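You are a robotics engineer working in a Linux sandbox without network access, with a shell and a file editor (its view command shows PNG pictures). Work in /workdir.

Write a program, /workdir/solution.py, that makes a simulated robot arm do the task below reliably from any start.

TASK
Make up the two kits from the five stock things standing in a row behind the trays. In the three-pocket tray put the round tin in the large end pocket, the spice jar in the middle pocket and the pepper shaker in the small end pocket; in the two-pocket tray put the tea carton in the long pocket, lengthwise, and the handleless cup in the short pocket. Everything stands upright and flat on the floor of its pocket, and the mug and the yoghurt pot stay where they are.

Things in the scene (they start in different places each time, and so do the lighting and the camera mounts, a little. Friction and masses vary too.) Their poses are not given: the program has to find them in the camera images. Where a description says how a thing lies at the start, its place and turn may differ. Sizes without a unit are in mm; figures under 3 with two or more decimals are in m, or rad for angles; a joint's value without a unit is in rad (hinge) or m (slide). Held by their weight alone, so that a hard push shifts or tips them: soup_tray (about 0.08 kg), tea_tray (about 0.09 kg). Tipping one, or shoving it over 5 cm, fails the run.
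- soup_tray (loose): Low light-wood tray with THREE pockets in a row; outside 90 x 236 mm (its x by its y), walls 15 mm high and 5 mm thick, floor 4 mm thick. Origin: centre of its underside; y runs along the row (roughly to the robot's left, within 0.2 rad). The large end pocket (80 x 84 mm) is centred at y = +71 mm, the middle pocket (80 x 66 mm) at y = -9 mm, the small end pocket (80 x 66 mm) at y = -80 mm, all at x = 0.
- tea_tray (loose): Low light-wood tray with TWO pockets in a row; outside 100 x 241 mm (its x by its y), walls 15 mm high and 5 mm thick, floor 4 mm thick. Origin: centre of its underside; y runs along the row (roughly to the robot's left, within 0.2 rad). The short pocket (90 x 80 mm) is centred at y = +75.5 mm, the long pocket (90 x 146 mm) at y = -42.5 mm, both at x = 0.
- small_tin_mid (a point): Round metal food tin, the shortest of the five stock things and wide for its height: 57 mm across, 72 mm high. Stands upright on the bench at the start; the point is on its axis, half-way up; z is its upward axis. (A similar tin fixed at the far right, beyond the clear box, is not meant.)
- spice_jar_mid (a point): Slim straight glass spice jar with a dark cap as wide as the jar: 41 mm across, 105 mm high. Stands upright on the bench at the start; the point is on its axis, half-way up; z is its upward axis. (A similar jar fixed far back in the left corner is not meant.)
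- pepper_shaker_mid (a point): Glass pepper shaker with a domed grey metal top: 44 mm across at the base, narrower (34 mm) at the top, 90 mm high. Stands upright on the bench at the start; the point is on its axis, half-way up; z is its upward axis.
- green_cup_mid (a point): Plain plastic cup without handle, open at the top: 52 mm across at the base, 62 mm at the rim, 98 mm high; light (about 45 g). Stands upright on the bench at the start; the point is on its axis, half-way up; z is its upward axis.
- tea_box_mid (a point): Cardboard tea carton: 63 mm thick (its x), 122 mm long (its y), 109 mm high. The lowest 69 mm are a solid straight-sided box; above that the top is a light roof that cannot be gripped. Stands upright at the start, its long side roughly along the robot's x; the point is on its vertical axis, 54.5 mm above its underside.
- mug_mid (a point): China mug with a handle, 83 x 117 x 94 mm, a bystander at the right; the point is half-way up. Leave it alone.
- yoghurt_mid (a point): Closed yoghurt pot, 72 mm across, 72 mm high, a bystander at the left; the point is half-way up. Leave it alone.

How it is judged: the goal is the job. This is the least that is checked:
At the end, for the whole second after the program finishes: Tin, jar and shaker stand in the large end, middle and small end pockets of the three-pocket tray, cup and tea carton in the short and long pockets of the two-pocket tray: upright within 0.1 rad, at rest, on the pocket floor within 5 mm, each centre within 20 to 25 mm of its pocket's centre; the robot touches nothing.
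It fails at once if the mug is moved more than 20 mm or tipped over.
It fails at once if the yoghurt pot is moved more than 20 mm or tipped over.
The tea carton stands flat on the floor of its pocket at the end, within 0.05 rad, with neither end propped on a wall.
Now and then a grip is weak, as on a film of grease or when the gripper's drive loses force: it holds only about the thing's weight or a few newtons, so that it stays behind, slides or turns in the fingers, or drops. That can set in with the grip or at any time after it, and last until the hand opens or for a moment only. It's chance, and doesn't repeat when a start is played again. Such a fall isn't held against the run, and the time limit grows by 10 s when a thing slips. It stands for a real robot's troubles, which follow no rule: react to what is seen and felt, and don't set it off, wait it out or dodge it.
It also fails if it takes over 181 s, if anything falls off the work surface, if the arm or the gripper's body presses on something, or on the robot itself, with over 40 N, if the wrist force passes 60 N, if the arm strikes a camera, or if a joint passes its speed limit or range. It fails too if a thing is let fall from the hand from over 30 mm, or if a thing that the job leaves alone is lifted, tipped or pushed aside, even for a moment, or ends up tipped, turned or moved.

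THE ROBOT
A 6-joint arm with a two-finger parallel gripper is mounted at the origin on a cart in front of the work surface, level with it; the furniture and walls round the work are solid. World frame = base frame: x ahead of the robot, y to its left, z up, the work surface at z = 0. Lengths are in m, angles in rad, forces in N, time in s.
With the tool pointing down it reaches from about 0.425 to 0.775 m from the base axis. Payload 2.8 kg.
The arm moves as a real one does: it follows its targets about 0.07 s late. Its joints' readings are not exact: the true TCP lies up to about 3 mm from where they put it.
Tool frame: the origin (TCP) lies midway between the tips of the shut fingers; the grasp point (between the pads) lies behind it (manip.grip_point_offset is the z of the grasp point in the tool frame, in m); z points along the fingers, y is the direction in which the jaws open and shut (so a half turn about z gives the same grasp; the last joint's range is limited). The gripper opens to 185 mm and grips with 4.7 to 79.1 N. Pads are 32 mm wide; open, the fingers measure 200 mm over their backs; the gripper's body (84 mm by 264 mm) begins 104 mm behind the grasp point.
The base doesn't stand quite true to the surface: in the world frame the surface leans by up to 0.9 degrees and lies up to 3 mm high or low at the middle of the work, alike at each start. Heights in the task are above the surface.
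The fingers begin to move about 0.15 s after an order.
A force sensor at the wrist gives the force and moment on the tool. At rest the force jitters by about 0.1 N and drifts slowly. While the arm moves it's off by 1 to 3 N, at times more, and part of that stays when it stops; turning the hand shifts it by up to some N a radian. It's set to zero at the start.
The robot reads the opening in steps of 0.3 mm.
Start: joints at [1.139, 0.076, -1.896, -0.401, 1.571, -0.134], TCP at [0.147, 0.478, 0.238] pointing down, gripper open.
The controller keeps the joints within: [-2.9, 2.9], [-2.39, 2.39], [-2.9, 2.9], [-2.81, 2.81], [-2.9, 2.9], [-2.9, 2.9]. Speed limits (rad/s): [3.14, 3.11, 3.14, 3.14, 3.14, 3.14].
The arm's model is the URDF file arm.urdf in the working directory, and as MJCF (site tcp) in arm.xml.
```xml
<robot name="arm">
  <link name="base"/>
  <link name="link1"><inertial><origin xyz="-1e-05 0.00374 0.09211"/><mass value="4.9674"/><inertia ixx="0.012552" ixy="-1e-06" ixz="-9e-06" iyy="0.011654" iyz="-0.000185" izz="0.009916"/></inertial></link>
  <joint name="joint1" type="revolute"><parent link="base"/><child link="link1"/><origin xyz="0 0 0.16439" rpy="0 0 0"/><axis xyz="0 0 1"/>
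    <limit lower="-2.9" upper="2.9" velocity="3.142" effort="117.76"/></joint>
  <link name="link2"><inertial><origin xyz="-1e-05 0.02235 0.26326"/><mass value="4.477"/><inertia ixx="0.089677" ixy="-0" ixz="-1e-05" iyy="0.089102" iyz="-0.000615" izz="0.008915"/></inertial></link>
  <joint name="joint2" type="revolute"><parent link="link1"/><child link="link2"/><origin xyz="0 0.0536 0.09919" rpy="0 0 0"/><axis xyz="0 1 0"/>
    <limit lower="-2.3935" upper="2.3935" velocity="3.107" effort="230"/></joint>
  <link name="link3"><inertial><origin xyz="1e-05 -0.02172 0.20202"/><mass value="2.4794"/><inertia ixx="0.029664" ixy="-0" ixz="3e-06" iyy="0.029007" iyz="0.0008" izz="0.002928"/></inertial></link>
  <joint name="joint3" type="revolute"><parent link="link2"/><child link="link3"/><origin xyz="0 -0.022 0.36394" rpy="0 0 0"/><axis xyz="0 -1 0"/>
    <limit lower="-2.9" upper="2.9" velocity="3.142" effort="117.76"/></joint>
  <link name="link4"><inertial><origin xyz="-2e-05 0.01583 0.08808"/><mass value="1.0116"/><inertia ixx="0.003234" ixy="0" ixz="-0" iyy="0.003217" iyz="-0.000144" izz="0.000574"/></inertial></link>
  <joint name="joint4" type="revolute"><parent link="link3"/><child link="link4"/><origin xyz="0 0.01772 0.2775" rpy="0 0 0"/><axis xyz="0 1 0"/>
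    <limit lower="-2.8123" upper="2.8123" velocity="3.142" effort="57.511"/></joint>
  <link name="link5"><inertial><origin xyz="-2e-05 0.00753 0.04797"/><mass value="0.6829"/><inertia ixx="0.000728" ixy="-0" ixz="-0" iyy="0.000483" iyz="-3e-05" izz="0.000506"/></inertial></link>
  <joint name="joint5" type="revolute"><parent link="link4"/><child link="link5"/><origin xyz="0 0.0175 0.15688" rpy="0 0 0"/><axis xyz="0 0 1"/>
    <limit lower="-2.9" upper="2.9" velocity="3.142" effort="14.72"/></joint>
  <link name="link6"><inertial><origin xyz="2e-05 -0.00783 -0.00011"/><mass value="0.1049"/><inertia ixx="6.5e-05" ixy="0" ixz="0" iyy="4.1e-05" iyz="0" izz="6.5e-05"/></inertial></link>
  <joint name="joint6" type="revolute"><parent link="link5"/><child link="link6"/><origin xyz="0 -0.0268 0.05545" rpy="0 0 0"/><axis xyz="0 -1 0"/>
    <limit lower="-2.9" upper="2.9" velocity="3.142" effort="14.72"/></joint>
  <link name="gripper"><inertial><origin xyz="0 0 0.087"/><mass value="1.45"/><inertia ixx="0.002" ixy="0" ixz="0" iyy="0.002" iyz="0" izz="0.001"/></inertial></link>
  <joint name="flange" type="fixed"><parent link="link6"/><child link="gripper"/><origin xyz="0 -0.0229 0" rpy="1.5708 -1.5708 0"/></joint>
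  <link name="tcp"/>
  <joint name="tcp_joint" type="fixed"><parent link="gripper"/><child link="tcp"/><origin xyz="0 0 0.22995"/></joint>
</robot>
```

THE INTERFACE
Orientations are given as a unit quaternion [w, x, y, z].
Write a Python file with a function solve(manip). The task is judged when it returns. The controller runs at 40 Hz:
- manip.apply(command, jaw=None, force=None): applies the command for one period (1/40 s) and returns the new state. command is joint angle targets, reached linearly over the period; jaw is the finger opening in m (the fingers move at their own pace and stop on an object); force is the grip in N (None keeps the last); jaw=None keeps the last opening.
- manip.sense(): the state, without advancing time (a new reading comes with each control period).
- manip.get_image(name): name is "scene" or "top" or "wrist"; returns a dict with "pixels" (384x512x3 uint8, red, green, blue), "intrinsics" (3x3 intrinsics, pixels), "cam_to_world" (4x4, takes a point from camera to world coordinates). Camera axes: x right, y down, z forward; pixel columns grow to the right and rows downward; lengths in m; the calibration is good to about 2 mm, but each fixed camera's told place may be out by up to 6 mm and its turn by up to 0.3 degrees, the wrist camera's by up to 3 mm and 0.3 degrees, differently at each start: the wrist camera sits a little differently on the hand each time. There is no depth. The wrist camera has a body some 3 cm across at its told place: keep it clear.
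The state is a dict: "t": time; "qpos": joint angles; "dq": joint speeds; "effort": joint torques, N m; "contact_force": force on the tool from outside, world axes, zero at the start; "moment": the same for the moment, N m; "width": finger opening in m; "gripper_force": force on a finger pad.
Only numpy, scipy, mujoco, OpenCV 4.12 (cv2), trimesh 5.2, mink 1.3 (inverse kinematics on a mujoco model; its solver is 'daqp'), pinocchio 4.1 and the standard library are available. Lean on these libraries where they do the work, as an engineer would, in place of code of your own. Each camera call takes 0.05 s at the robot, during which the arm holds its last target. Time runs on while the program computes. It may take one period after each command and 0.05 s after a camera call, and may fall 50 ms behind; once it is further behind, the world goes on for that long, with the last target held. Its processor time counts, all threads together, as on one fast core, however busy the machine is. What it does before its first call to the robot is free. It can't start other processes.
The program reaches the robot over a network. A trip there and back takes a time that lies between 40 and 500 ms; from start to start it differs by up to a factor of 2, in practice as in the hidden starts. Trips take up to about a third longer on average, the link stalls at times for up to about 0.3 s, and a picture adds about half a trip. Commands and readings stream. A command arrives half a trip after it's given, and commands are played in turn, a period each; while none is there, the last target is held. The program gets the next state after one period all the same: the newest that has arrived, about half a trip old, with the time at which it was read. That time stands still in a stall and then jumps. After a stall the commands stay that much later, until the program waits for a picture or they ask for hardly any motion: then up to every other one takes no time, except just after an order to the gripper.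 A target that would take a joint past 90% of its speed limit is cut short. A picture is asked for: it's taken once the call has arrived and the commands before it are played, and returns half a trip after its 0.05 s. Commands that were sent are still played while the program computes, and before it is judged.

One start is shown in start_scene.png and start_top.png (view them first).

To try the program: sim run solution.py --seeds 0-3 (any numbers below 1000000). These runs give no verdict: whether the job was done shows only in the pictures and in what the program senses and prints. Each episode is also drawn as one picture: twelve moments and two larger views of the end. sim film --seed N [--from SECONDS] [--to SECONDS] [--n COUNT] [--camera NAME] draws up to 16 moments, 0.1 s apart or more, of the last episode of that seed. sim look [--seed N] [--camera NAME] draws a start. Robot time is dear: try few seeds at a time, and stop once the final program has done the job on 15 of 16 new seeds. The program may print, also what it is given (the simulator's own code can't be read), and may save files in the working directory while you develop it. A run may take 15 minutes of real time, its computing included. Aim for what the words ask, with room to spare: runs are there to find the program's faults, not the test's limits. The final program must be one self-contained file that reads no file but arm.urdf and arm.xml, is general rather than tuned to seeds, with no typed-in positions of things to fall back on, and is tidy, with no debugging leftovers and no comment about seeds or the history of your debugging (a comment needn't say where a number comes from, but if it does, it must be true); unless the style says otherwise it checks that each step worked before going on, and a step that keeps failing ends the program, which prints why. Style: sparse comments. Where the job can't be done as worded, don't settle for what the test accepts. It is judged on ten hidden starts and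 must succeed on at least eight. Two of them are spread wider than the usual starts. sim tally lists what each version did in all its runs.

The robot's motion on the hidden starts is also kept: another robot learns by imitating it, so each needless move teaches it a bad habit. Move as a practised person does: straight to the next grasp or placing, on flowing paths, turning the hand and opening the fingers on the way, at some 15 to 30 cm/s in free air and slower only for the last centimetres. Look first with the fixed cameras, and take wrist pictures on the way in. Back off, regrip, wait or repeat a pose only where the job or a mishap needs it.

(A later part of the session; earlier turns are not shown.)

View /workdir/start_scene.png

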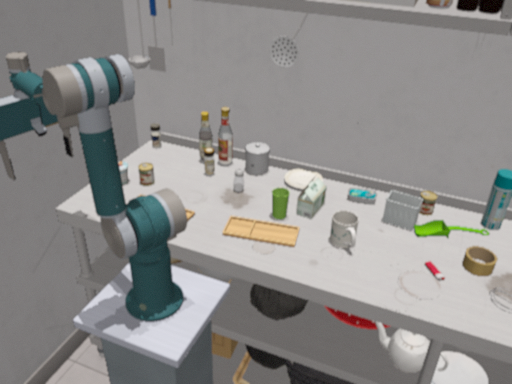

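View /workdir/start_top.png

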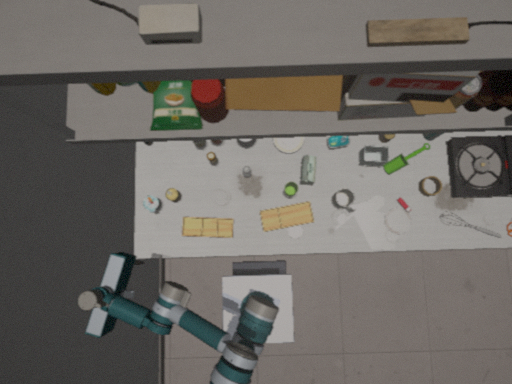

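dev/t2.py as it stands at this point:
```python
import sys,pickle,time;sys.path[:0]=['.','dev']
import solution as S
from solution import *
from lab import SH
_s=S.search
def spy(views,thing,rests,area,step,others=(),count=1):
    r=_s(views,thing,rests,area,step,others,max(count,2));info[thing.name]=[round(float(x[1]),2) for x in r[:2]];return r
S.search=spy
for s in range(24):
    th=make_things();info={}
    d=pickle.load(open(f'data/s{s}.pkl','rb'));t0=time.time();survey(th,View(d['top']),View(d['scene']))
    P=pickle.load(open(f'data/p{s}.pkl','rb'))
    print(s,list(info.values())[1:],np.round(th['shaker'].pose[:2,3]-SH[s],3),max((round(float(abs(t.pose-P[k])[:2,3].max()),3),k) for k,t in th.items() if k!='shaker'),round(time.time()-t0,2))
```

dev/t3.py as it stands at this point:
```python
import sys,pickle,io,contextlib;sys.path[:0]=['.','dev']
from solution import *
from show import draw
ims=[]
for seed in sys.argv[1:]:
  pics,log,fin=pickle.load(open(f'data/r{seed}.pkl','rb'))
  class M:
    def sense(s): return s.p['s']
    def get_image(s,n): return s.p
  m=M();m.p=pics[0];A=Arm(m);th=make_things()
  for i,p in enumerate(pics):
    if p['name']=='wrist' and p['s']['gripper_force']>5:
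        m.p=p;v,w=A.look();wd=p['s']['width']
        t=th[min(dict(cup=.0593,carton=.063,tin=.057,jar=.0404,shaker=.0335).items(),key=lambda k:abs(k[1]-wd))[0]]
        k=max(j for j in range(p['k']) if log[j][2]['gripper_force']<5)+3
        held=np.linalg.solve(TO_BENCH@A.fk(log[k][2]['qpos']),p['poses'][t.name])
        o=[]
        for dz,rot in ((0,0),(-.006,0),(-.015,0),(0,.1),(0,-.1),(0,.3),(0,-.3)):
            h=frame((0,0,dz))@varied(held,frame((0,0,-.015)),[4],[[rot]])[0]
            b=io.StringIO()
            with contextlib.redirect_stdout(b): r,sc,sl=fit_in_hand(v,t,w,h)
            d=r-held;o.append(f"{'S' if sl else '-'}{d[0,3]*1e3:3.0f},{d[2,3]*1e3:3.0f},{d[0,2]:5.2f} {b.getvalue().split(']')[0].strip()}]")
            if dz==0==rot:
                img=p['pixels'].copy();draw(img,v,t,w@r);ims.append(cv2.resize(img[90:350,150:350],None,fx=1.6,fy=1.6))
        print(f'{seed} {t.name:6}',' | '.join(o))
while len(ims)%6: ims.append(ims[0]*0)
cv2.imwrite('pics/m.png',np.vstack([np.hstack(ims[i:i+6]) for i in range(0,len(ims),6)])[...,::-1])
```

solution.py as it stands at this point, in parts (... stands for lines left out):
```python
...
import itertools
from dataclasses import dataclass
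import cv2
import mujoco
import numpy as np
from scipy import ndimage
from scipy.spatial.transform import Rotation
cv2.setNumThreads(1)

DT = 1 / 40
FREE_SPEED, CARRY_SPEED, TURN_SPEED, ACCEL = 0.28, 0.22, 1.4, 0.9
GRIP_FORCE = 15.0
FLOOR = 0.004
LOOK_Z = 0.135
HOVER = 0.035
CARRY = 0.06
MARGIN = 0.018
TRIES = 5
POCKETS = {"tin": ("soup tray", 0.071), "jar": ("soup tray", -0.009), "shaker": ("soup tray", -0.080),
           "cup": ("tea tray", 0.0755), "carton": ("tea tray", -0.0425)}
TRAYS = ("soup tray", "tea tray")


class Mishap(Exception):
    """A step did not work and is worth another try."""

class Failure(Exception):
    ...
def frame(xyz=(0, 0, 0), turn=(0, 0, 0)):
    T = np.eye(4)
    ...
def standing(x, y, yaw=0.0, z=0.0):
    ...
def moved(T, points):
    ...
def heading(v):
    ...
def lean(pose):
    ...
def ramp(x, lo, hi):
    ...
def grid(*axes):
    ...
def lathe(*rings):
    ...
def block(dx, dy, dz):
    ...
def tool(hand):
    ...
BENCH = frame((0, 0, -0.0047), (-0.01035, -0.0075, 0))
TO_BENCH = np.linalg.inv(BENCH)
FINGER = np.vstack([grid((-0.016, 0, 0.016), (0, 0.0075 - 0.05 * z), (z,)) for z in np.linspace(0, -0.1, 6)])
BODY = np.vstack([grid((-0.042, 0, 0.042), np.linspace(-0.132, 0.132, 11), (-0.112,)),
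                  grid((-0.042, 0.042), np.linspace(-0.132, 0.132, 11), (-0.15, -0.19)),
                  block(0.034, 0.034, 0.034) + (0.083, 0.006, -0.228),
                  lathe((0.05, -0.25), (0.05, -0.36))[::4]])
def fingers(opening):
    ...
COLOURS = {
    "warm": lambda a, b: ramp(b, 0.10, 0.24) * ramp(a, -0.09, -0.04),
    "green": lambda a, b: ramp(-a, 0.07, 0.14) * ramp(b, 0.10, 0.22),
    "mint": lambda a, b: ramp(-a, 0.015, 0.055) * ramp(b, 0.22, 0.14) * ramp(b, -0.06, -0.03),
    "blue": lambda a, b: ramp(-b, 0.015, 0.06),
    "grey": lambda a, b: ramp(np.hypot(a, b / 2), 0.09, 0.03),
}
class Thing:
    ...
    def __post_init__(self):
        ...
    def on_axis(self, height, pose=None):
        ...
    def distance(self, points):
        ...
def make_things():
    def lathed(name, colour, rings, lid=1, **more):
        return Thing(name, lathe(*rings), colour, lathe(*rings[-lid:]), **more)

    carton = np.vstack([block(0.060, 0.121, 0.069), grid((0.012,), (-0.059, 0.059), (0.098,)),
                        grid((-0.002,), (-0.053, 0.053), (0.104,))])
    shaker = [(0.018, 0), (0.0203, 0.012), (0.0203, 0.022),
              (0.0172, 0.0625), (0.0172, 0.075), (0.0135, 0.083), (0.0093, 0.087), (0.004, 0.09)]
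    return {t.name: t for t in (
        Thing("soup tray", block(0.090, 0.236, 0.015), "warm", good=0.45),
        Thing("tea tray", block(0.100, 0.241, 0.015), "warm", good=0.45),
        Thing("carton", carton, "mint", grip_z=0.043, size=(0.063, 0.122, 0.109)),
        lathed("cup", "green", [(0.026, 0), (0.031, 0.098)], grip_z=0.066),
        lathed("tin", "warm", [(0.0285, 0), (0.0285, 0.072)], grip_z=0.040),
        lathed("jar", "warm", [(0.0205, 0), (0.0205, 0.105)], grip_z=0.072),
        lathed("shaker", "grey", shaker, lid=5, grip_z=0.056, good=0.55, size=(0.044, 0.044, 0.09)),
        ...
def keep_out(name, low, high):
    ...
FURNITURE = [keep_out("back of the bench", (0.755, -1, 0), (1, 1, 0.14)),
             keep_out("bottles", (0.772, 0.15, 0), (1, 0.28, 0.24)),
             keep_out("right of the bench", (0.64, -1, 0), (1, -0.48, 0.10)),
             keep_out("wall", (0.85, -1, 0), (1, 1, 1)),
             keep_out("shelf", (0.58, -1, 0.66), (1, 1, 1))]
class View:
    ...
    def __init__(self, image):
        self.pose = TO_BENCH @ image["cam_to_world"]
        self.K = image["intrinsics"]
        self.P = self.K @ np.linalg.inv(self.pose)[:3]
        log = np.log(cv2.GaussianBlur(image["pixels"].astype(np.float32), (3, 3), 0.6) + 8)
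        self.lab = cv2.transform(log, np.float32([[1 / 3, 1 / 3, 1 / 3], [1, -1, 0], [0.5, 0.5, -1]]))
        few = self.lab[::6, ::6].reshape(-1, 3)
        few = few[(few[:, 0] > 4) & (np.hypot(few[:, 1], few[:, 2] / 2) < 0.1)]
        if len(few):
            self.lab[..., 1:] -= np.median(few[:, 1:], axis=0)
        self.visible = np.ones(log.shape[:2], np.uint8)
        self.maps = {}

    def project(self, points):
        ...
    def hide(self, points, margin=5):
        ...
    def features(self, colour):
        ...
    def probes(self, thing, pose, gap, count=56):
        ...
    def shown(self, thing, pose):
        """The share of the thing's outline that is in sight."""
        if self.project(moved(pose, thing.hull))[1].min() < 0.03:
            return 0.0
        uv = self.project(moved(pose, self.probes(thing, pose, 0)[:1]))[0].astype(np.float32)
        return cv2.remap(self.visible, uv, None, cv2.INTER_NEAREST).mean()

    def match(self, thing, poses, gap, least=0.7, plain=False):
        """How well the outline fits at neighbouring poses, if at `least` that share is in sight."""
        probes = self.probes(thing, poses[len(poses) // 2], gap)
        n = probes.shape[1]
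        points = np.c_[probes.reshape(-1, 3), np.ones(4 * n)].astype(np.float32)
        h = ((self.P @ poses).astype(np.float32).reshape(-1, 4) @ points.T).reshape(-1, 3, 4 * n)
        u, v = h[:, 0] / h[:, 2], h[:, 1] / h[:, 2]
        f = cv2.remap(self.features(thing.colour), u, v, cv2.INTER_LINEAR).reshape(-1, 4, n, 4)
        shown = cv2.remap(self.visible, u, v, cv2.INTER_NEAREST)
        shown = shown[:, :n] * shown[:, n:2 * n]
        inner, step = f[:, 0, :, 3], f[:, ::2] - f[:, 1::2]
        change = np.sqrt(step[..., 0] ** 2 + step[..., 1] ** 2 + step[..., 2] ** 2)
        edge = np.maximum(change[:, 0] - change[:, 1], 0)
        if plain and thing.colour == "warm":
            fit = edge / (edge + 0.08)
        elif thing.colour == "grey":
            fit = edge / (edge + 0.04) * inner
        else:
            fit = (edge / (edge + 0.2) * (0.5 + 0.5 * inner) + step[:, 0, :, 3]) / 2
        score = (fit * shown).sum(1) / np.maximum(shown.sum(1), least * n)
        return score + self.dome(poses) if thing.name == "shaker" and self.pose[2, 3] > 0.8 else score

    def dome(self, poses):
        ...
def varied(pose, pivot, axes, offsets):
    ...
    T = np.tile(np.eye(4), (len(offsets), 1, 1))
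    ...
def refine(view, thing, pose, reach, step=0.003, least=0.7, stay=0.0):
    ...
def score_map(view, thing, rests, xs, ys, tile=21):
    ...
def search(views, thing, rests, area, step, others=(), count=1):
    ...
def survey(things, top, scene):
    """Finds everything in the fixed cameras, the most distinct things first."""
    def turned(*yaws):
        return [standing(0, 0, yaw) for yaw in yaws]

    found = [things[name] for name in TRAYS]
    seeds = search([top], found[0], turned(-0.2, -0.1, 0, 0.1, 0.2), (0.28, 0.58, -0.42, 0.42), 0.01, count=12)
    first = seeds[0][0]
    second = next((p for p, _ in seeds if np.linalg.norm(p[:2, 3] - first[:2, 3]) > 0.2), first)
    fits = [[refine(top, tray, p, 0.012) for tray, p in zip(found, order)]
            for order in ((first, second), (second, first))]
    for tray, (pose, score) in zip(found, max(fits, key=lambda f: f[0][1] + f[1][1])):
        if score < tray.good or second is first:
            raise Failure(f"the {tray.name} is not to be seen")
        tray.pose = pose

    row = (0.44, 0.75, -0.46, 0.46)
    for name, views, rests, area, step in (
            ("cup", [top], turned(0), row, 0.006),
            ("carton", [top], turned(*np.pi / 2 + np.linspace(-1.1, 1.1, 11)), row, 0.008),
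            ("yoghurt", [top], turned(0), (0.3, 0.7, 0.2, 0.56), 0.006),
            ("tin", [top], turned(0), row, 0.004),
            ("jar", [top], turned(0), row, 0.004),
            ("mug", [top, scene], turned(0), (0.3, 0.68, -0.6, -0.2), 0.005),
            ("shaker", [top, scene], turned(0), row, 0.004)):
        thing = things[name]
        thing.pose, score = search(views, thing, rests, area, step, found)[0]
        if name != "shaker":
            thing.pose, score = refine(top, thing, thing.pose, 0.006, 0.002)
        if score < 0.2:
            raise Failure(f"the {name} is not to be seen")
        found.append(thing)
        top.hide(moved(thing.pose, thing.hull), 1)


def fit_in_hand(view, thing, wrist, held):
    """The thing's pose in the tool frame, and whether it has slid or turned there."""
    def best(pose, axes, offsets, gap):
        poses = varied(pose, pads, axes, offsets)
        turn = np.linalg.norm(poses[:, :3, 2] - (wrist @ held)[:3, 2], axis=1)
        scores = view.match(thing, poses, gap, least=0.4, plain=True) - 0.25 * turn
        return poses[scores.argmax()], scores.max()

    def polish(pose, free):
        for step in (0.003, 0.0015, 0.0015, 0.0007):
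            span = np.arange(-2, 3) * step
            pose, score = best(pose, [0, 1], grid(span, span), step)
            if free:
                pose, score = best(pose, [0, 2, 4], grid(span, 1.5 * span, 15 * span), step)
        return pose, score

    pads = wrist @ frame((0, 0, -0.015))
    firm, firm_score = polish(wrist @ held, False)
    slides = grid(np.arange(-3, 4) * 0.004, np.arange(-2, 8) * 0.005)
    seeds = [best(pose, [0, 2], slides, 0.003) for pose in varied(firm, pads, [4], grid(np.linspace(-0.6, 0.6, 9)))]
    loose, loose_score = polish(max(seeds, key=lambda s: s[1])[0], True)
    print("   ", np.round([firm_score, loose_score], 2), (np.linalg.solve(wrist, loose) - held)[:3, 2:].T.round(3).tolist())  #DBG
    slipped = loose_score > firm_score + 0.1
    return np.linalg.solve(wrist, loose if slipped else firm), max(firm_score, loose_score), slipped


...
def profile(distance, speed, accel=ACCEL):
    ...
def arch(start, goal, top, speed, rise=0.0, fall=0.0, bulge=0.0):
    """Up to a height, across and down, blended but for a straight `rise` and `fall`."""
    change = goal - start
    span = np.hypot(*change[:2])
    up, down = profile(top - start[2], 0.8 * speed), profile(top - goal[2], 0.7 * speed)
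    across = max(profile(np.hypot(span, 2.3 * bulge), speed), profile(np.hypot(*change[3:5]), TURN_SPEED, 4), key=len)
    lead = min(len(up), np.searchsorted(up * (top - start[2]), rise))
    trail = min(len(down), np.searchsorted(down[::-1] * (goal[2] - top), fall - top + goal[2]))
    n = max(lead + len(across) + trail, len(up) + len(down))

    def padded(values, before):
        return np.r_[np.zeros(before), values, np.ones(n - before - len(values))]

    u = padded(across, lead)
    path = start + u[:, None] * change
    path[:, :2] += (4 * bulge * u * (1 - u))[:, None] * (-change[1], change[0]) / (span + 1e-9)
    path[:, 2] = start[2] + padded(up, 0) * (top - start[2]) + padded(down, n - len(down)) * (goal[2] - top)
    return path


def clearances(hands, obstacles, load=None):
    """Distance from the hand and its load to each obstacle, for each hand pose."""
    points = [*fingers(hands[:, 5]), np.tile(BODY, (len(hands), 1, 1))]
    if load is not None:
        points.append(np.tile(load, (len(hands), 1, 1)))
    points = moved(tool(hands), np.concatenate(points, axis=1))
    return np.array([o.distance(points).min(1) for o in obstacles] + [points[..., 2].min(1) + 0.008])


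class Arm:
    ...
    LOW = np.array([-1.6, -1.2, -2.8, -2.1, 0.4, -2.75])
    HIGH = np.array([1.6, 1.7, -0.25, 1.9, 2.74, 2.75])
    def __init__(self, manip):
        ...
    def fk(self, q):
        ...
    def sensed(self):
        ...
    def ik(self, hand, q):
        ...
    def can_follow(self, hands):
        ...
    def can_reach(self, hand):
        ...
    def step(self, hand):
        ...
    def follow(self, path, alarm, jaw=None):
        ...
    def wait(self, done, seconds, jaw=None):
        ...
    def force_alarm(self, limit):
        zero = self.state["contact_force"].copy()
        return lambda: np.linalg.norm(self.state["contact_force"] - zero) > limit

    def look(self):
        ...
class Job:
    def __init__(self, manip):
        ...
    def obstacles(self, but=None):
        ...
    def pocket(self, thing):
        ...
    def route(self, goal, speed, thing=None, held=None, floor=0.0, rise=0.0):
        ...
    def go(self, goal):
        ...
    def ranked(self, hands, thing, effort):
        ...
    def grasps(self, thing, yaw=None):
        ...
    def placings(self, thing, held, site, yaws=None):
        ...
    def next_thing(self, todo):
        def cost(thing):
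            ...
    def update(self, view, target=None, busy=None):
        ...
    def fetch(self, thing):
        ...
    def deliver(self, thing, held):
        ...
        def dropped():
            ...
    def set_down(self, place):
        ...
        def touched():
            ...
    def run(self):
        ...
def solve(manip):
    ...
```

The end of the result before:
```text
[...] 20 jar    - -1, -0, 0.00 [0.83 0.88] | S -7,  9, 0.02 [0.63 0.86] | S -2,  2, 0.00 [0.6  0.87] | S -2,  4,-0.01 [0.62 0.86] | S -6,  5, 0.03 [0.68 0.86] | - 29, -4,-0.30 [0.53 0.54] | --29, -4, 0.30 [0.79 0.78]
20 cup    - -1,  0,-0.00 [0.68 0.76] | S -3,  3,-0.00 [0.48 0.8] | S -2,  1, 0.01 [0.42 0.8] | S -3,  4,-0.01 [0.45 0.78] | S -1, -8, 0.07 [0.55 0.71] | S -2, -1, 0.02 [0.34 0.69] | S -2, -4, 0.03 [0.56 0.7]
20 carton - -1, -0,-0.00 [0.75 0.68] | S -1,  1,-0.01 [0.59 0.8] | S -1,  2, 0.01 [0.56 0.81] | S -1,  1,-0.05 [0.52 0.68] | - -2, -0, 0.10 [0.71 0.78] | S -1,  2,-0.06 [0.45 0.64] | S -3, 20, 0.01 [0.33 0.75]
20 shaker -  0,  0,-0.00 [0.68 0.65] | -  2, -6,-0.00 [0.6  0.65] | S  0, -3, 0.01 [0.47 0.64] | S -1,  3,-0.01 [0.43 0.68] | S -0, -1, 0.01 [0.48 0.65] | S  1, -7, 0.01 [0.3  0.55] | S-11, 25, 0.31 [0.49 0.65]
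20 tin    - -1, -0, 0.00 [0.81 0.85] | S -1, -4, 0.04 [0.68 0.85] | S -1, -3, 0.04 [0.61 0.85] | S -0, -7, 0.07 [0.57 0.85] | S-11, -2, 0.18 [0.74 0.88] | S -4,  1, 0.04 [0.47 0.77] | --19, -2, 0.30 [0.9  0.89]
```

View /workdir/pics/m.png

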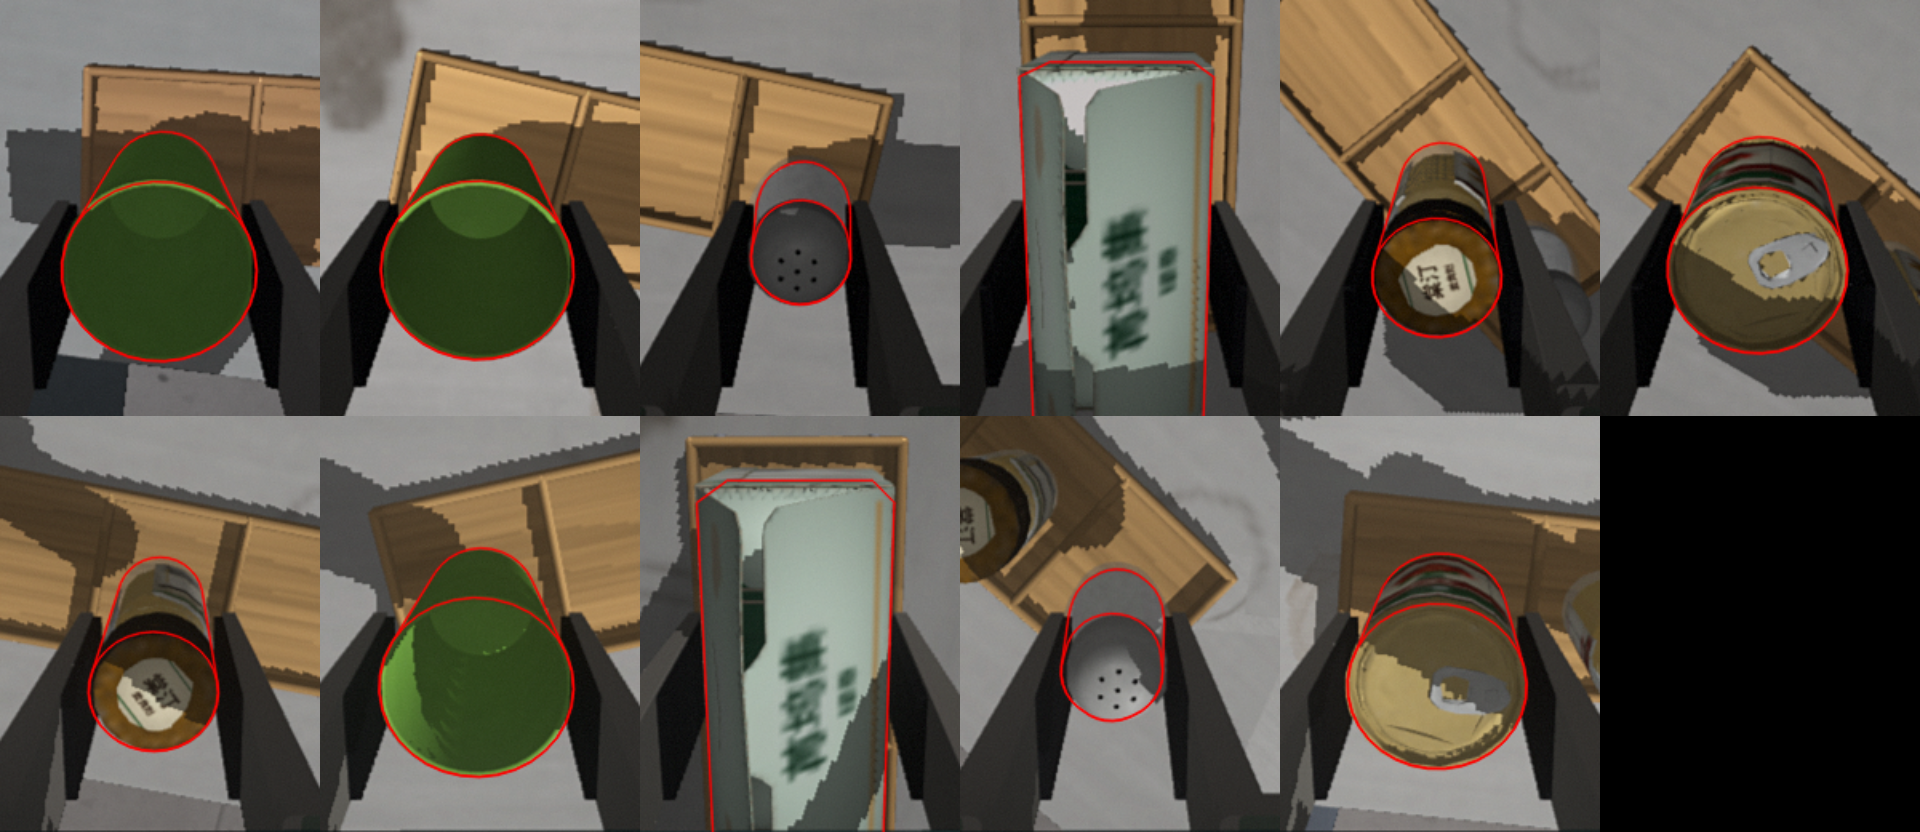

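```bash
cd /workdir; export OMP_NUM_THREADS=1; python - <<'E'
s=open('solution.py').read()
s=s.replace("HOVER = 0.035","HOVER = 0.022")
s=s.replace("grip_z=0.056, good=0.55","grip_z=0.052, good=0.55")
# vision
s=s.replace("least=0.7, plain=False):","least=0.7):")
s=s.replace('''        if plain and thing.colour == "warm":
''','''        if self.close and thing.colour == "warm" and thing.round:
''')
s=s.replace('''and self.pose[2, 3] > 0.8 else''','''and not self.close else''')
s=s.replace('''        self.K = image["intrinsics"]
''','''        self.close = self.pose[2, 3] < 0.8
        self.K = image["intrinsics"]
''')
s=s.replace("least=0.4, plain=True)","least=0.4)")
a=s.index('    print("   ", np.round([firm_score');b=s.index('# Motion')
s=s[:a]+'''    firm, loose = np.linalg.solve(wrist, firm), np.linalg.solve(wrist, loose)
    print("   ", np.round([firm_score, loose_score], 2), (loose - held)[:3, 2:].T.round(3).tolist())  #DBG
    if loose_score < firm_score + 0.1:
        return firm, False
    if abs(loose[2, 3] - firm[2, 3]) > 0.007 or np.linalg.norm(loose[:3, 2] - firm[:3, 2]) > 0.12:
        return loose, True
    firm[:2, 3] = loose[:2, 3]
    return firm, False


def resting(thing, pose, level=0.0):
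    return frame((0, 0, level - moved(pose, thing.hull)[:, 2].min())) @ pose


def find_lost(view, thing, area, trays):
    """The best fit of a thing that may stand, lie, or be propped on a tray's wall."""
    middle = thing.size[2] / 2
    sides = [(0, np.pi / 2, 0)] if thing.round else np.pi / 2 * np.array([(0, 1, 0), (0, -1, 0), (1, 0, 0), (-1, 0, 0)])
    fits = []
    for side in [(0, 0, 0), *sides]:
        yaws = np.arange(16) * np.pi / 8 if np.any(side) or not thing.round else (0,)
        rests = [resting(thing, standing(0, 0, yaw) @ frame(turn=side) @ frame((0, 0, -middle))) for yaw in yaws]
        for seed, _ in search([view], thing, rests, area, 0.007, count=4):
            seeds = [seed]
            if np.any(side):
                seeds.append(varied(seed, frame(thing.on_axis(middle, seed)), [5], [[np.pi]])[0])
            for pose in seeds:
                pose, score = refine(view, thing, pose, 0.008, 0.004)
                fits.append((score, pose))
                if min(tray.distance(moved(pose, thing.hull) * (1, 1, 0)).min() for tray in trays) < 0.01:
                    pose, score = fit_propped(view, thing, pose)
                    fits.append((score - 0.06, pose))
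    fits.sort(key=lambda f: -f[0])
    print("    lost", [(round(float(c), 2), thing.on_axis(middle, p).round(3).tolist(), p[:3, 2].round(2).tolist()) for c, p in fits[:4]])  #DBG
    return fits[0][::-1]


def fit_propped(view, thing, pose):
    def best(pose, axes, offsets, gap):
        poses = varied(pose, frame(thing.on_axis(0.7 * thing.size[2], pose)), axes, offsets)
        lowest = moved(poses, thing.hull[::1 + 3 * thing.round])[..., 2].min(1)
        poses[:, 2, 3] += lowest.clip(0, 0.015 if lean(pose) > 1 else FLOOR) - lowest
        scores = view.match(thing, poses, gap)
        return poses[scores.argmax()], scores.max()

    span = np.arange(-2, 3)
    tilts = varied(pose, frame(thing.on_axis(0.7 * thing.size[2], pose)), [3, 4], grid(span * 0.14, span * 0.14))
    pose, _ = max((best(p, [0, 1, 2], grid(span, span, (-2, 0, 2)) * 0.004, 0.003) for p in tilts), key=lambda f: f[1])
    for step in (0.002, 0.002, 0.001, 0.001, 0.0006):
        pose, _ = best(pose, [3, 4, 5], grid(span, span, span) * 15 * step, step)
        pose, score = best(pose, [0, 1, 2], grid(span, span, 2 * span) * step, step)
    return pose, score


'''+s[b:]
s=s.replace("profile(top - start[2], 0.8 * speed), profile(top - goal[2], 0.7 * speed)","profile(top - start[2], 0.8 * speed, 0.55), profile(top - goal[2], 0.7 * speed, 0.55)")
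s=s.replace("[points[..., 2].min(1) + 0.008]","[points[..., 2].min(1)]").replace("to each obstacle, for each hand pose","to each obstacle and, last, to the bench")
s=s.replace('''        zero = self.state["contact_force"].copy()
        return lambda: np.linalg.norm(self.state["contact_force"] - zero) > limit
''','''        limit += np.linalg.norm(self.state["contact_force"])
        return lambda: np.linalg.norm(self.state["contact_force"]) > limit

    def gripping(self):
        return self.state["gripper_force"] > 0.7 * GRIP_FORCE

    def empty(self):
        return self.state["width"] < 0.012
''')
a=s.index('# The job')
s=s[:a]+'''# The job

def outline_points(thing):
    base = lathe((thing.size[0] / 2, 0))[::2]
    if not thing.round:
        corners = block(*thing.size)[[0, 2, 6, 4]]
        base = np.linspace(corners, np.roll(corners, 1, axis=0), 6).reshape(-1, 3)
    return np.vstack([base + (0, 0, z) for z in np.linspace(0, thing.size[2], 4)])


def gripped(thing, wrist):
    """The thing's pose in the tool frame once the jaws have centred and squared it."""
    held = np.linalg.solve(wrist, thing.pose)
    height = thing.grip_z if lean(thing.pose) < 0.6 else thing.size[2] / 2
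    point = thing.on_axis(height, held) * (1, 0, 1)
    spin = round(np.arctan2(held[1, 0], held[1, 1]) / (np.pi / 2)) * np.pi / 2
    return frame(point, (0, np.arctan2(held[0, 2], held[2, 2]), 0)) @ standing(0, 0, spin, -height)


class Job:
    def __init__(self, manip):
        self.manip = manip
        self.arm = Arm(manip)
        self.things = make_things()
        self.trays = [self.things[name] for name in TRAYS]
        self.guesses = []

    # Planning

    def obstacles(self, but=None):
        mug = self.things["mug"].pose[:3, 3]
        handle = keep_out("mug handle", mug + (-0.05, -0.08, 0), mug + (0.05, -0.03, 0.09))
        return [t for t in self.things.values() if t is not but] + [handle] + FURNITURE

    def pocket(self, thing):
        tray, y = POCKETS[thing.name][:2]
        return self.things[tray].pose @ frame((0, y, FLOOR))

    def in_pocket(self, thing):
        base = moved(np.linalg.solve(self.pocket(thing), thing.pose), outline_points(thing) * (1, 1, 0))
        return lean(thing.pose) < 0.4 and (np.abs(base[:, :2]) < np.array(POCKETS[thing.name][2]) / 2 + 0.002).all()

    def route(self, goal, speed, thing=None, held=None, floor=0.0, rise=0.0):
        """The quickest arch to the goal that keeps clear of everything."""
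        start = self.arm.hand.copy()
        load = None
        if held is not None:
            start[5] = goal[5]
            load = moved(held, outline_points(thing))
        obstacles = self.obstacles(thing)
        ends = clearances(np.array([start, goal]), obstacles, load) - 0.002
        low = max(start[2], goal[2], floor)
        span = np.hypot(*(goal - start)[:2])
        options = []
        for top in low + np.array([0, 0.02, 0.045, 0.075, 0.1]):
            rises = {max(rise, k * (top - start[2])) for k in (0.25, 0.55, 0.85)}
            falls = {k * (top - goal[2]) for k in (0, 0.4, 0.8)}
            bulges = (0, -0.03, 0.03, -0.06, 0.06) if top == low and span > 0.1 else (0,)
            for up, down, bulge in itertools.product(rises, falls, bulges):
                path = arch(start, goal, top, speed, up, down, bulge)
                options.append((len(path) * DT + 8 * (top - low) + 4 * abs(bulge), path))
        least, chosen = 0.006, None
        for _, path in sorted(options, key=lambda o: o[0]):
            hands = path[::3]
            away = [np.linalg.norm(hands[:, :2] - end[:2], axis=1) for end in (start, goal)]
            need = np.minimum(ends[:, :1] + 0.3 * away[0], ends[:, 1:] + 0.3 * away[1]).clip(max=MARGIN)
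            lack = (need - clearances(hands, obstacles, load)).max()
            if lack < least and self.arm.can_follow(hands[::2]):
                least, chosen = lack, path
                if lack <= 0:
                    break
        if chosen is None:
            raise Mishap("there is no clear way")
        return chosen

    def easiest(self, hands, effort, thing):
        """Yields the cost and pose of the reachable hand poses with room round them."""
        hands = np.array(hands)
        gaps = clearances(hands, self.obstacles(thing))
        room = gaps[:-1].min(0)
        cost = effort + 0.06 * np.abs(hands[:, 3] - self.arm.hand[3]) + 30 * np.maximum(0.014 - room, 0)
        for i in np.argsort(cost):
            if room[i] > 0.002 and gaps[-1, i] > 0.004 and self.arm.can_reach(hands[i]):
                yield cost[i], hands[i]

    def grasps(self, thing):
        """From above; a lying thing is taken aslant, so that it can be stood up."""
        options = []
        if lean(thing.pose) < 0.6:
            if thing.round and lean(thing.pose) < 0.1:
                yaws = self.arm.hand[3] + np.arange(-13, 14) * 0.25
            else:
                yaws = heading(thing.pose[:, 2 if thing.round else 1]) + np.arange(-1, 2) * np.pi
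            point = thing.on_axis(thing.grip_z)
            for yaw, spare in itertools.product(yaws, (0.03, 0.022, 0.015)):
                options.append((*point, yaw, 0, thing.size[0] + spare, 0.1 * abs(yaw) + 8 * (0.03 - spare)))
        else:
            level = np.abs(thing.pose[2, :2]).argmin()
            along = thing.pose[:3, 2] if thing.round else np.cross(thing.pose[:3, level], (0, 0, 1))
            along = along * np.sign(along @ thing.pose[:3, 2])
            point = thing.on_axis(0.55 * thing.size[2] if thing.round else thing.grip_z)
            for k, slant, depth, spare in itertools.product(
                    range(-1, 2), (0.3, 0.55, 0.8, 1.0), (0.014, 0.008, 0.003, -0.003), (0.036, 0.018)):
                hand = np.r_[point, heading(along) + k * np.pi, slant * (-1) ** k, thing.size[level] + spare]
                hand[:3] += depth * tool(hand)[:3, 2]
                options.append((*hand, 0.3 * abs(slant - 0.8) - 15 * depth - 8 * spare))
        options = np.array(options)
        return self.easiest(options[:, :6], options[:, 6], thing)

    def hands_for(self, thing, held, site, yaws):
        """Hand poses that put the held thing upright on the site."""
        tilt = np.arctan2(-held[0, 2], -held[2, 2])
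        if not thing.round:
            square = heading(site[:, 1]) - heading((tool([0, 0, 0, 0, tilt]) @ held)[:, 1])
            yaws = square + np.pi * np.unique(np.round((np.array(yaws) - square) / np.pi))
        width = np.ptp(moved(held, outline_points(thing))[:, 1])
        hands = np.array([[0, 0, 0, yaw, tilt, width + 0.018] for yaw in yaws])
        hands[:, :3] = site[:3, 3] - (tool(hands) @ held)[:, :3, 3]
        return hands

    def placing(self, thing, held, site):
        inside = moved(site, outline_points(thing) * (1, 1, 1) if thing.round else outline_points(thing))
        if min(o.distance(inside).min() for o in self.obstacles(thing) if o not in self.trays) < 0.003:
            return None
        hands = self.hands_for(thing, held, site, self.arm.hand[3] + np.arange(-20, 21) * 0.2)
        return next(self.easiest(hands, 0.02 * np.abs(hands[:, 3]), thing), (0, None))[1]

    def free_sites(self, thing):
        spots = grid(np.arange(0.42, 0.67, 0.04), np.arange(-0.36, 0.37, 0.04), (0.01,))
        room = np.min([o.distance(spots) for o in self.obstacles(thing)], axis=0) - thing.size[1] / 2
        cost = np.linalg.norm(spots - thing.pose[:3, 3], axis=1) - 3 * room.clip(max=0.07)
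        spots = [spots[i] for i in np.argsort(cost) if room[i] > 0.025][:6]
        return [standing(x, y, yaw) for x, y, _ in spots for yaw in ((0,) if thing.round else (0, np.pi / 2))]

    def plan(self, thing):
        """A grasp, and the site to go to: the pocket, or else a free spot to stand it up on."""
        sites = [self.pocket(thing)] + (self.free_sites(thing) if lean(thing.pose) > 0.6 else [])
        tried = set()
        for _, grasp in self.grasps(thing):
            if tuple(grasp[3:5]) not in tried:
                tried.add(tuple(grasp[3:5]))
                for site in sites:
                    if self.placing(thing, gripped(thing, tool(grasp)), site) is not None:
                        return grasp, None if site is sites[0] else site
        raise Mishap("there is no room to move it")

    def next_thing(self, todo):
        def cost(thing):
            way = np.linspace(thing.on_axis(0.05), self.pocket(thing)[:3, 3] + (0, 0, 0.05), 15)
            room = min(o.distance(way).min() for o in self.obstacles(thing)) - thing.size[0] / 2
            grasp = next(self.grasps(thing), (9,))[0]
            astray = thing.name == "shaker" and len(self.guesses) > 0 or lean(thing.pose) > 0.1
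            return grasp + np.linalg.norm(thing.pose[:2, 3] - self.arm.hand[:2]) + 0.2 * (room < MARGIN) - 3 * astray
        return min(todo, key=cost)

    # Looking

    def update(self, view, target=None, busy=None):
        """Refits what the wrist camera sees and shifts the rest by the fixed cameras' error."""
        aligned = any(t.exact for t in self.things.values())
        shifts, seen = [], []
        for thing in sorted(self.things.values(), key=lambda t: (t is not target, t in self.trays)):
            tray = thing in self.trays
            wanted = thing is target or tray or not thing.exact
            if wanted and thing is not busy and view.shown(thing, thing.pose) > (0.3 if tray or thing is target else 0.8):
                reach = 0.021 if thing is target or not aligned else 0.012
                pose, score = refine(view, thing, thing.pose, reach, least=0.3 if tray else 0.7, stay=0.02 * tray)
                print("   ", thing.name, ((pose - thing.pose)[:2, 3] * 1e3).round(1), round(float(score), 2), round(view.shown(thing, pose), 2), thing.exact)  #DBG
                if score > thing.good:
                    if not thing.exact:
                        shifts.append(pose[:3, 3] - thing.pose[:3, 3])
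                    thing.pose, thing.exact = pose, True
                    seen.append(thing)
            if not tray and (thing is not busy or self.arm.state["gripper_force"] > 1):
                view.hide(moved(thing.pose, thing.hull), 5)
        if shifts and not aligned:
            for thing in self.things.values():
                if not thing.exact:
                    thing.pose = frame(np.median(shifts, axis=0)) @ thing.pose
        return seen

    def locate(self, thing):
        """Looks for a thing from above, beginning where it was last known to be."""
        arm = self.arm
        spot = thing.on_axis(thing.size[2] / 2)[:2]
        around = spot + np.array([(0, 0), (0, 0.25), (0, -0.25), (0.15, 0), (-0.15, 0)])
        for x, y in [around[0], *self.guesses, *around[1:]]:
            x, y = np.clip(x, 0.43, 0.64), np.clip(y, -0.36, 0.36)
            self.go(np.array([x, y, 0.19, np.clip(arm.hand[3], -0.6, 0.6), 0, 0.14]), rise=0.15 - arm.hand[2])
            view = arm.look()[0]
            self.update(view, busy=thing)
            area = max(x - 0.18, 0.25), min(x + 0.16, 0.76), y - 0.2, y + 0.2
            pose, score = find_lost(view, thing, area, self.trays)
            if score > thing.good:
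                thing.pose, thing.exact, self.guesses = pose, True, []
                return
        raise Failure(f"the {thing.name} is nowhere to be seen")

    # Handling

    def go(self, goal, rise=0.0):
        if not self.arm.follow(self.route(goal, FREE_SPEED, rise=rise), self.arm.force_alarm(12)):
            raise Mishap("the hand met something")

    def move(self, thing):
        """Picks the thing up and sets it down; True if it surely stands in its pocket."""
        arm = self.arm
        grasp, _ = self.plan(thing)
        self.go(np.r_[grasp[:2], LOOK_Z, grasp[3], 0, max(grasp[5], 0.07)])
        if thing not in self.update(arm.look()[0], thing):
            raise Mishap("it is not where it was expected")
        if thing.name == "shaker":
            self.guesses = []
        upright = lean(thing.pose) < 0.1
        grasp, spot = self.plan(thing)
        self.go(grasp)

        arm.wait(lambda: arm.gripping() or arm.empty(), 1.6, jaw=0.0)
        print("  grip", grasp.round(3), arm.state["t"], arm.state["width"], arm.state["gripper_force"])  #DBG
        held = gripped(thing, arm.sensed())
        if not arm.gripping() or abs(arm.state["width"] - np.ptp(moved(held, thing.hull)[:, 1])) > 0.012:
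            raise Mishap("the fingers did not get a firm hold")
        place = self.placing(thing, held, self.pocket(thing) if spot is None else spot)
        if place is None:
            raise Mishap("there is no room to set it down")
        self.carry(thing, held, place)

        view, wrist = arm.look()
        self.check_hold(thing, held)
        old = held  #DBG
        held, slipped = fit_in_hand(view, thing, wrist, held)
        print("  held", ((held - old)[:3, 3] * 1e3).round(1), held[:3, 2].round(2), slipped, arm.state["width"], arm.state["t"], place.round(3))  #DBG
        thing.pose = wrist @ held
        self.update(view, busy=thing)
        better = self.hands_for(thing, held, self.pocket(thing) if spot is None else spot, [place[3]])[0]
        if next(self.easiest([better], 0, thing), None):
            place = better
        offset = self.set_down(thing, held, place, slipped or not upright)
        return upright and not slipped and abs(offset) < 0.004

    def check_hold(self, thing, held):
        if self.arm.empty():
            thing.pose = standing(*(self.arm.sensed() @ held)[:2, 3])
            raise Mishap("it slipped out of the fingers")

    def carry(self, thing, held, place):
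        """Brings the thing to just over its place, high enough that a slip can't drag it into a tray."""
        arm = self.arm
        for height in CARRY + np.array([0, 0.03, 0.06]):
            width, bumped = arm.state["width"], arm.force_alarm(12)
            hover = np.r_[place[:2], place[2] + HOVER, place[3:5], width]
            path = self.route(hover, CARRY_SPEED, thing, held, place[2] + height, 0.022)
            if arm.follow(path, lambda: arm.state["width"] < width - 0.008 or bumped(), jaw=0.0):
                return
            lost_at = standing(*(arm.sensed() @ held)[:2, 3])
            if arm.wait(arm.empty, 0.8):
                thing.pose = lost_at
                raise Mishap("it slipped out of the fingers")
            if np.linalg.norm(arm.hand[:2] - hover[:2]) < 0.006:
                return
        raise Failure(f"the {thing.name} keeps meeting something on the way")

    def set_down(self, thing, held, place, unsure):
        """Lowers the thing until it touches, lets go, and returns how early it touched."""
        arm = self.arm
        zero, width = arm.state["contact_force"][2], arm.state["width"]

        def touched():
            return arm.state["contact_force"][2] - zero > 3 or arm.state["width"] < width - 0.008

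        slow, deep = (0.012, 0.004) if unsure else (0.003, 0.0015)
        goal = np.r_[place[:2], min(place[2] + slow, arm.hand[2]), place[3:5], 0]
        path = arch(arm.hand, goal, arm.hand[2], 0.12, fall=0.5 * (arm.hand[2] - goal[2]))
        creep = (goal[2] - place[2] + deep) * profile(slow + deep, 0.014, 0.2)
        path = np.vstack([path, np.tile(goal, (max(len(creep) - 6, 0), 1))])
        path[-len(creep):, 2] -= creep
        path[:, 5] = 0
        for hand in path:
            arm.step(hand)
            if touched():
                break
        arm.wait(lambda: touched() or arm.sensed()[2, 3] < arm.hand[2] + 0.0008, 1.0)
        while not touched() and arm.hand[2] > max(place[2] - 0.016, 0.024):
            arm.step(arm.hand - (0, 0, (0.006 if unsure else 0.003) * DT, 0, 0, 0))
        offset = arm.sensed()[2, 3] - place[2]
        print("  touch", round(offset * 1e3, 1), round((arm.hand[2] - place[2]) * 1e3, 1), round(arm.state["contact_force"][2] - zero, 1), arm.state["t"])  #DBG
        thing.pose = tool(place) @ held
        self.check_hold(thing, held)
        arm.hand[2] = max(arm.hand[2], min(place[2] + offset, arm.hand[2] + 0.002))
        arm.wait(lambda: False, 0.25, jaw=place[5])
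        return offset

    def let_go(self, thing):
        """Opens the fingers after a mishap, if they are shut on something."""
        arm = self.arm
        if arm.hand[5] == 0 and not arm.empty():
            opening = arm.state["width"] + 0.018
            arm.wait(lambda: arm.state["width"] > opening - 0.004, 1.5, jaw=opening)

    def run(self):
        self.guesses = survey(self.things, View(self.manip.get_image("top")), View(self.manip.get_image("scene")))
        todo = [self.things[name] for name in POCKETS]
        tries = dict.fromkeys(todo, 0)
        while todo:
            thing = self.next_thing(todo)
            tries[thing] += 1
            if tries[thing] > TRIES:
                raise Failure(f"the {thing.name} is not in its pocket after {TRIES} tries")
            print(thing.name, self.arm.state["t"])  #DBG
            try:
                sure = self.move(thing)
            except Mishap as mishap:
                print(f"The {thing.name}: {mishap}.")
                self.let_go(thing)
                sure = False
            if not sure:
                self.locate(thing)
            if sure or self.in_pocket(thing):
                todo.remove(thing)
        self.go(np.r_[self.arm.hand[:2], 0.19, self.arm.hand[3:]])
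        self.arm.look(); self.manip.get_image("top"); self.manip.get_image("scene")  #DBG


def solve(manip):
    try:
        Job(manip).run()
        print("Both kits are made up.")
    except (Failure, Mishap) as failure:
        print(f"Stopped: {failure}.")
'''
s=s.replace('''POCKETS = {"tin": ("soup tray", 0.071), "jar": ("soup tray", -0.009), "shaker": ("soup tray", -0.080),
           "cup": ("tea tray", 0.0755), "carton": ("tea tray", -0.0425)}''','''POCKETS = {"tin": ("soup tray", 0.071, (0.080, 0.084)),
           "jar": ("soup tray", -0.009, (0.080, 0.066)),
           "shaker": ("soup tray", -0.080, (0.080, 0.066)),
           "cup": ("tea tray", 0.0755, (0.090, 0.080)),
           "carton": ("tea tray", -0.0425, (0.090, 0.146))}''')
s=s.replace('''        thing.pose, score = search(views, thing, rests, area, step, found)[0]
''','''        fits = search(views, thing, rests, area, step, found, count=3)
        thing.pose, score = fits[0]
''')
s=s.replace('''        top.hide(moved(thing.pose, thing.hull), 1)
''','''        for view in (top, scene):
            view.hide(moved(thing.pose, thing.hull), 1)
    return [pose[:2, 3] for pose, rival in fits[1:] if rival > score - 0.2]
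''').replace('''the most distinct things first."""''','''the most distinct things first.

    Returns the other likely places of the last and least distinct, the shaker."""''')
open('solution.py','w').write(s)
E
python dev/t2.py | sed 's/.*\], \[\(.*\]\] \)/\1/'
cat > dev/t4.py <<'E'
import sys,pickle,io,contextlib;sys.path[:0]=['.','dev']
from solution import *
# true and best false scores of standing things in wrist views
for seed in sys.argv[1:]:
  pics,log,fin=pickle.load(open(f'data/r{seed}.pkl','rb'))
  class M:
    def sense(s): return s.p['s']
    def get_image(s,n): return s.p
  m=M();m.p=pics[0];A=Arm(m);th=make_things()
  for i,p in enumerate(pics):
    if p['name']=='wrist' and p['s']['gripper_force']<5:
        m.p=p;o=[]
        for k in POCKETS:
            v,w=A.look();t=th[k];x,y=w[:2,3];P=p['poses']
            tr=round(float(refine(v,t,P[k],.018)[1]),2) if v.shown(t,P[k])>.8 else None
            for kk,tt in th.items():
                if kk not in TRAYS: v.hide(moved(P[kk],tt.hull),8)
            trays=[th[n] for n in TRAYS]
            for n in TRAYS: th[n].pose=P[n]
            with contextlib.redirect_stdout(io.StringIO()): ps,sc=find_lost(v,t,(x-.18,min(.76,x+.16),y-.2,y+.2),trays)
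            o.append(f'{k} {tr} / {sc:.2f} {lean(ps):.1f}')
        print(seed,i,o)
E
time python dev/t4.py 2 20
```

```text
1.68, 0.85]] [-0.004  0.   ] (0.001, 'carton') 1.26
1.45, 0.98]] [ 0.006 -0.002] (0.001, 'carton') 0.99
1.41, 1.15]] [0.002 0.   ] (0.001, 'carton') 1.06
1.79, 0.84]] [-0.006 -0.006] (0.001, 'carton') 1.05
1.77, 1.09]] [-0.006  0.004] (0.002, 'carton') 0.99
1.76, 0.97]] [ 0.006 -0.002] (0.001, 'tea tray') 1.04
1.53, 0.9]] [-0.006  0.002] (0.001, 'carton') 1.02
1.79, 0.99]] [-0.006 -0.004] (0.001, 'carton') 0.91
1.63, 0.82]] [0. 0.] (0.002, 'carton') 0.97
1.63, 0.95]] [-0.004  0.   ] (0.007, 'mug') 0.92
1.39, 0.8]] [0.    0.002] (0.004, 'carton') 1.01
1.46, 1.13]] [-0.004  0.006] (0.0, 'yoghurt') 0.93
1.72, 0.81]] [-0.002 -0.004] (0.001, 'carton') 1.01
1.66, 0.89]] [ 0.004 -0.002] (0.001, 'carton') 1.01
1.42, 0.72]] [-0.002 -0.006] (0.001, 'carton') 0.86
1.55, 0.72]] [ 0.   -0.01] (0.001, 'carton') 1.06
1.63, 0.86]] [-0.002  0.002] (0.001, 'carton') 1.06
1.37, 1.08]] [-0.006  0.004] (0.007, 'carton') 0.98
1.6, 0.82]] [-0.008  0.   ] (0.003, 'carton') 1.06
1.57, 0.84]] [-0.01  -0.006] (0.001, 'carton') 1.03
1.16, 1.13]] [-0.004 -0.004] (0.002, 'carton') 0.97
1.52, 0.97]] [ 0.004 -0.002] (0.002, 'carton') 0.9
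1.65, 0.88]] [0. 0.] (0.002, 'carton') 0.99
1.42, 0.9]] [-0.012 -0.01 ] (0.001, 'carton') 0.96
2 2 ['tin None / 0.49 1.6', 'jar None / 0.58 1.6', 'shaker 0.7 / 0.58 1.6', 'cup 0.68 / 0.09 1.6', 'carton 0.41 / 0.15 1.6']
2 4 ['tin None / 0.67 1.9', 'jar None / 0.55 1.6', 'shaker 0.8 / 0.50 1.6', 'cup None / 0.11 1.6', 'carton None / 0.11 0.0']
2 6 ['tin None / 0.40 1.6', 'jar None / 0.50 1.6', 'shaker None / 0.47 1.6', 'cup None / 0.12 1.6', 'carton 0.57 / 0.09 1.6']
2 8 ['tin None / 0.60 1.6', 'jar 0.79 / 0.69 1.4', 'shaker None / 0.50 1.6', 'cup None / 0.14 1.6', 'carton None / 0.13 1.6']
2 10 ['tin 0.9 / 0.41 1.6', 'jar None / 0.83 1.6', 'shaker None / 0.57 1.6', 'cup None / 0.13 1.6', 'carton None / 0.23 0.0']
2 12 ['tin 0.65 / 0.68 1.6', 'jar None / 0.84 1.6', 'shaker None / 0.45 0.0', 'cup None / 0.14 1.6', 'carton None / 0.14 1.6']
20 2 ['tin None / 0.48 0.0', 'jar 0.77 / 0.38 1.6', 'shaker None / 0.57 1.6', 'cup None / 0.06 1.6', 'carton None / 0.08 1.6']
20 4 ['tin 0.85 / 0.39 1.6', 'jar None / 0.43 1.6', 'shaker None / 0.46 1.6', 'cup 0.81 / 0.10 1.6', 'carton None / 0.10 0.0']
20 6 ['tin None / 0.51 1.6', 'jar None / 0.45 1.6', 'shaker None / 0.57 1.6', 'cup None / 0.08 1.6', 'carton 0.59 / 0.08 1.6']
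20 8 ['tin None / 0.51 1.6', 'jar None / 0.48 1.9', 'shaker 0.73 / 0.51 1.6', 'cup None / 0.09 1.6', 'carton None / 0.09 1.6']
20 10 ['tin 0.88 / 0.51 1.6', 'jar None / 0.53 1.6', 'shaker None / 0.55 1.6', 'cup None / 0.12 1.6', 'carton None / 0.08 0.0']
20 12 ['tin 0.83 / 0.83 1.6', 'jar None / 0.78 1.4', 'shaker 0.65 / 0.58 2.0', 'cup None / 0.15 1.6', 'carton None / 0.14 0.0']

real	0m38.641s
user	0m38.421s
sys	0m0.073s
```

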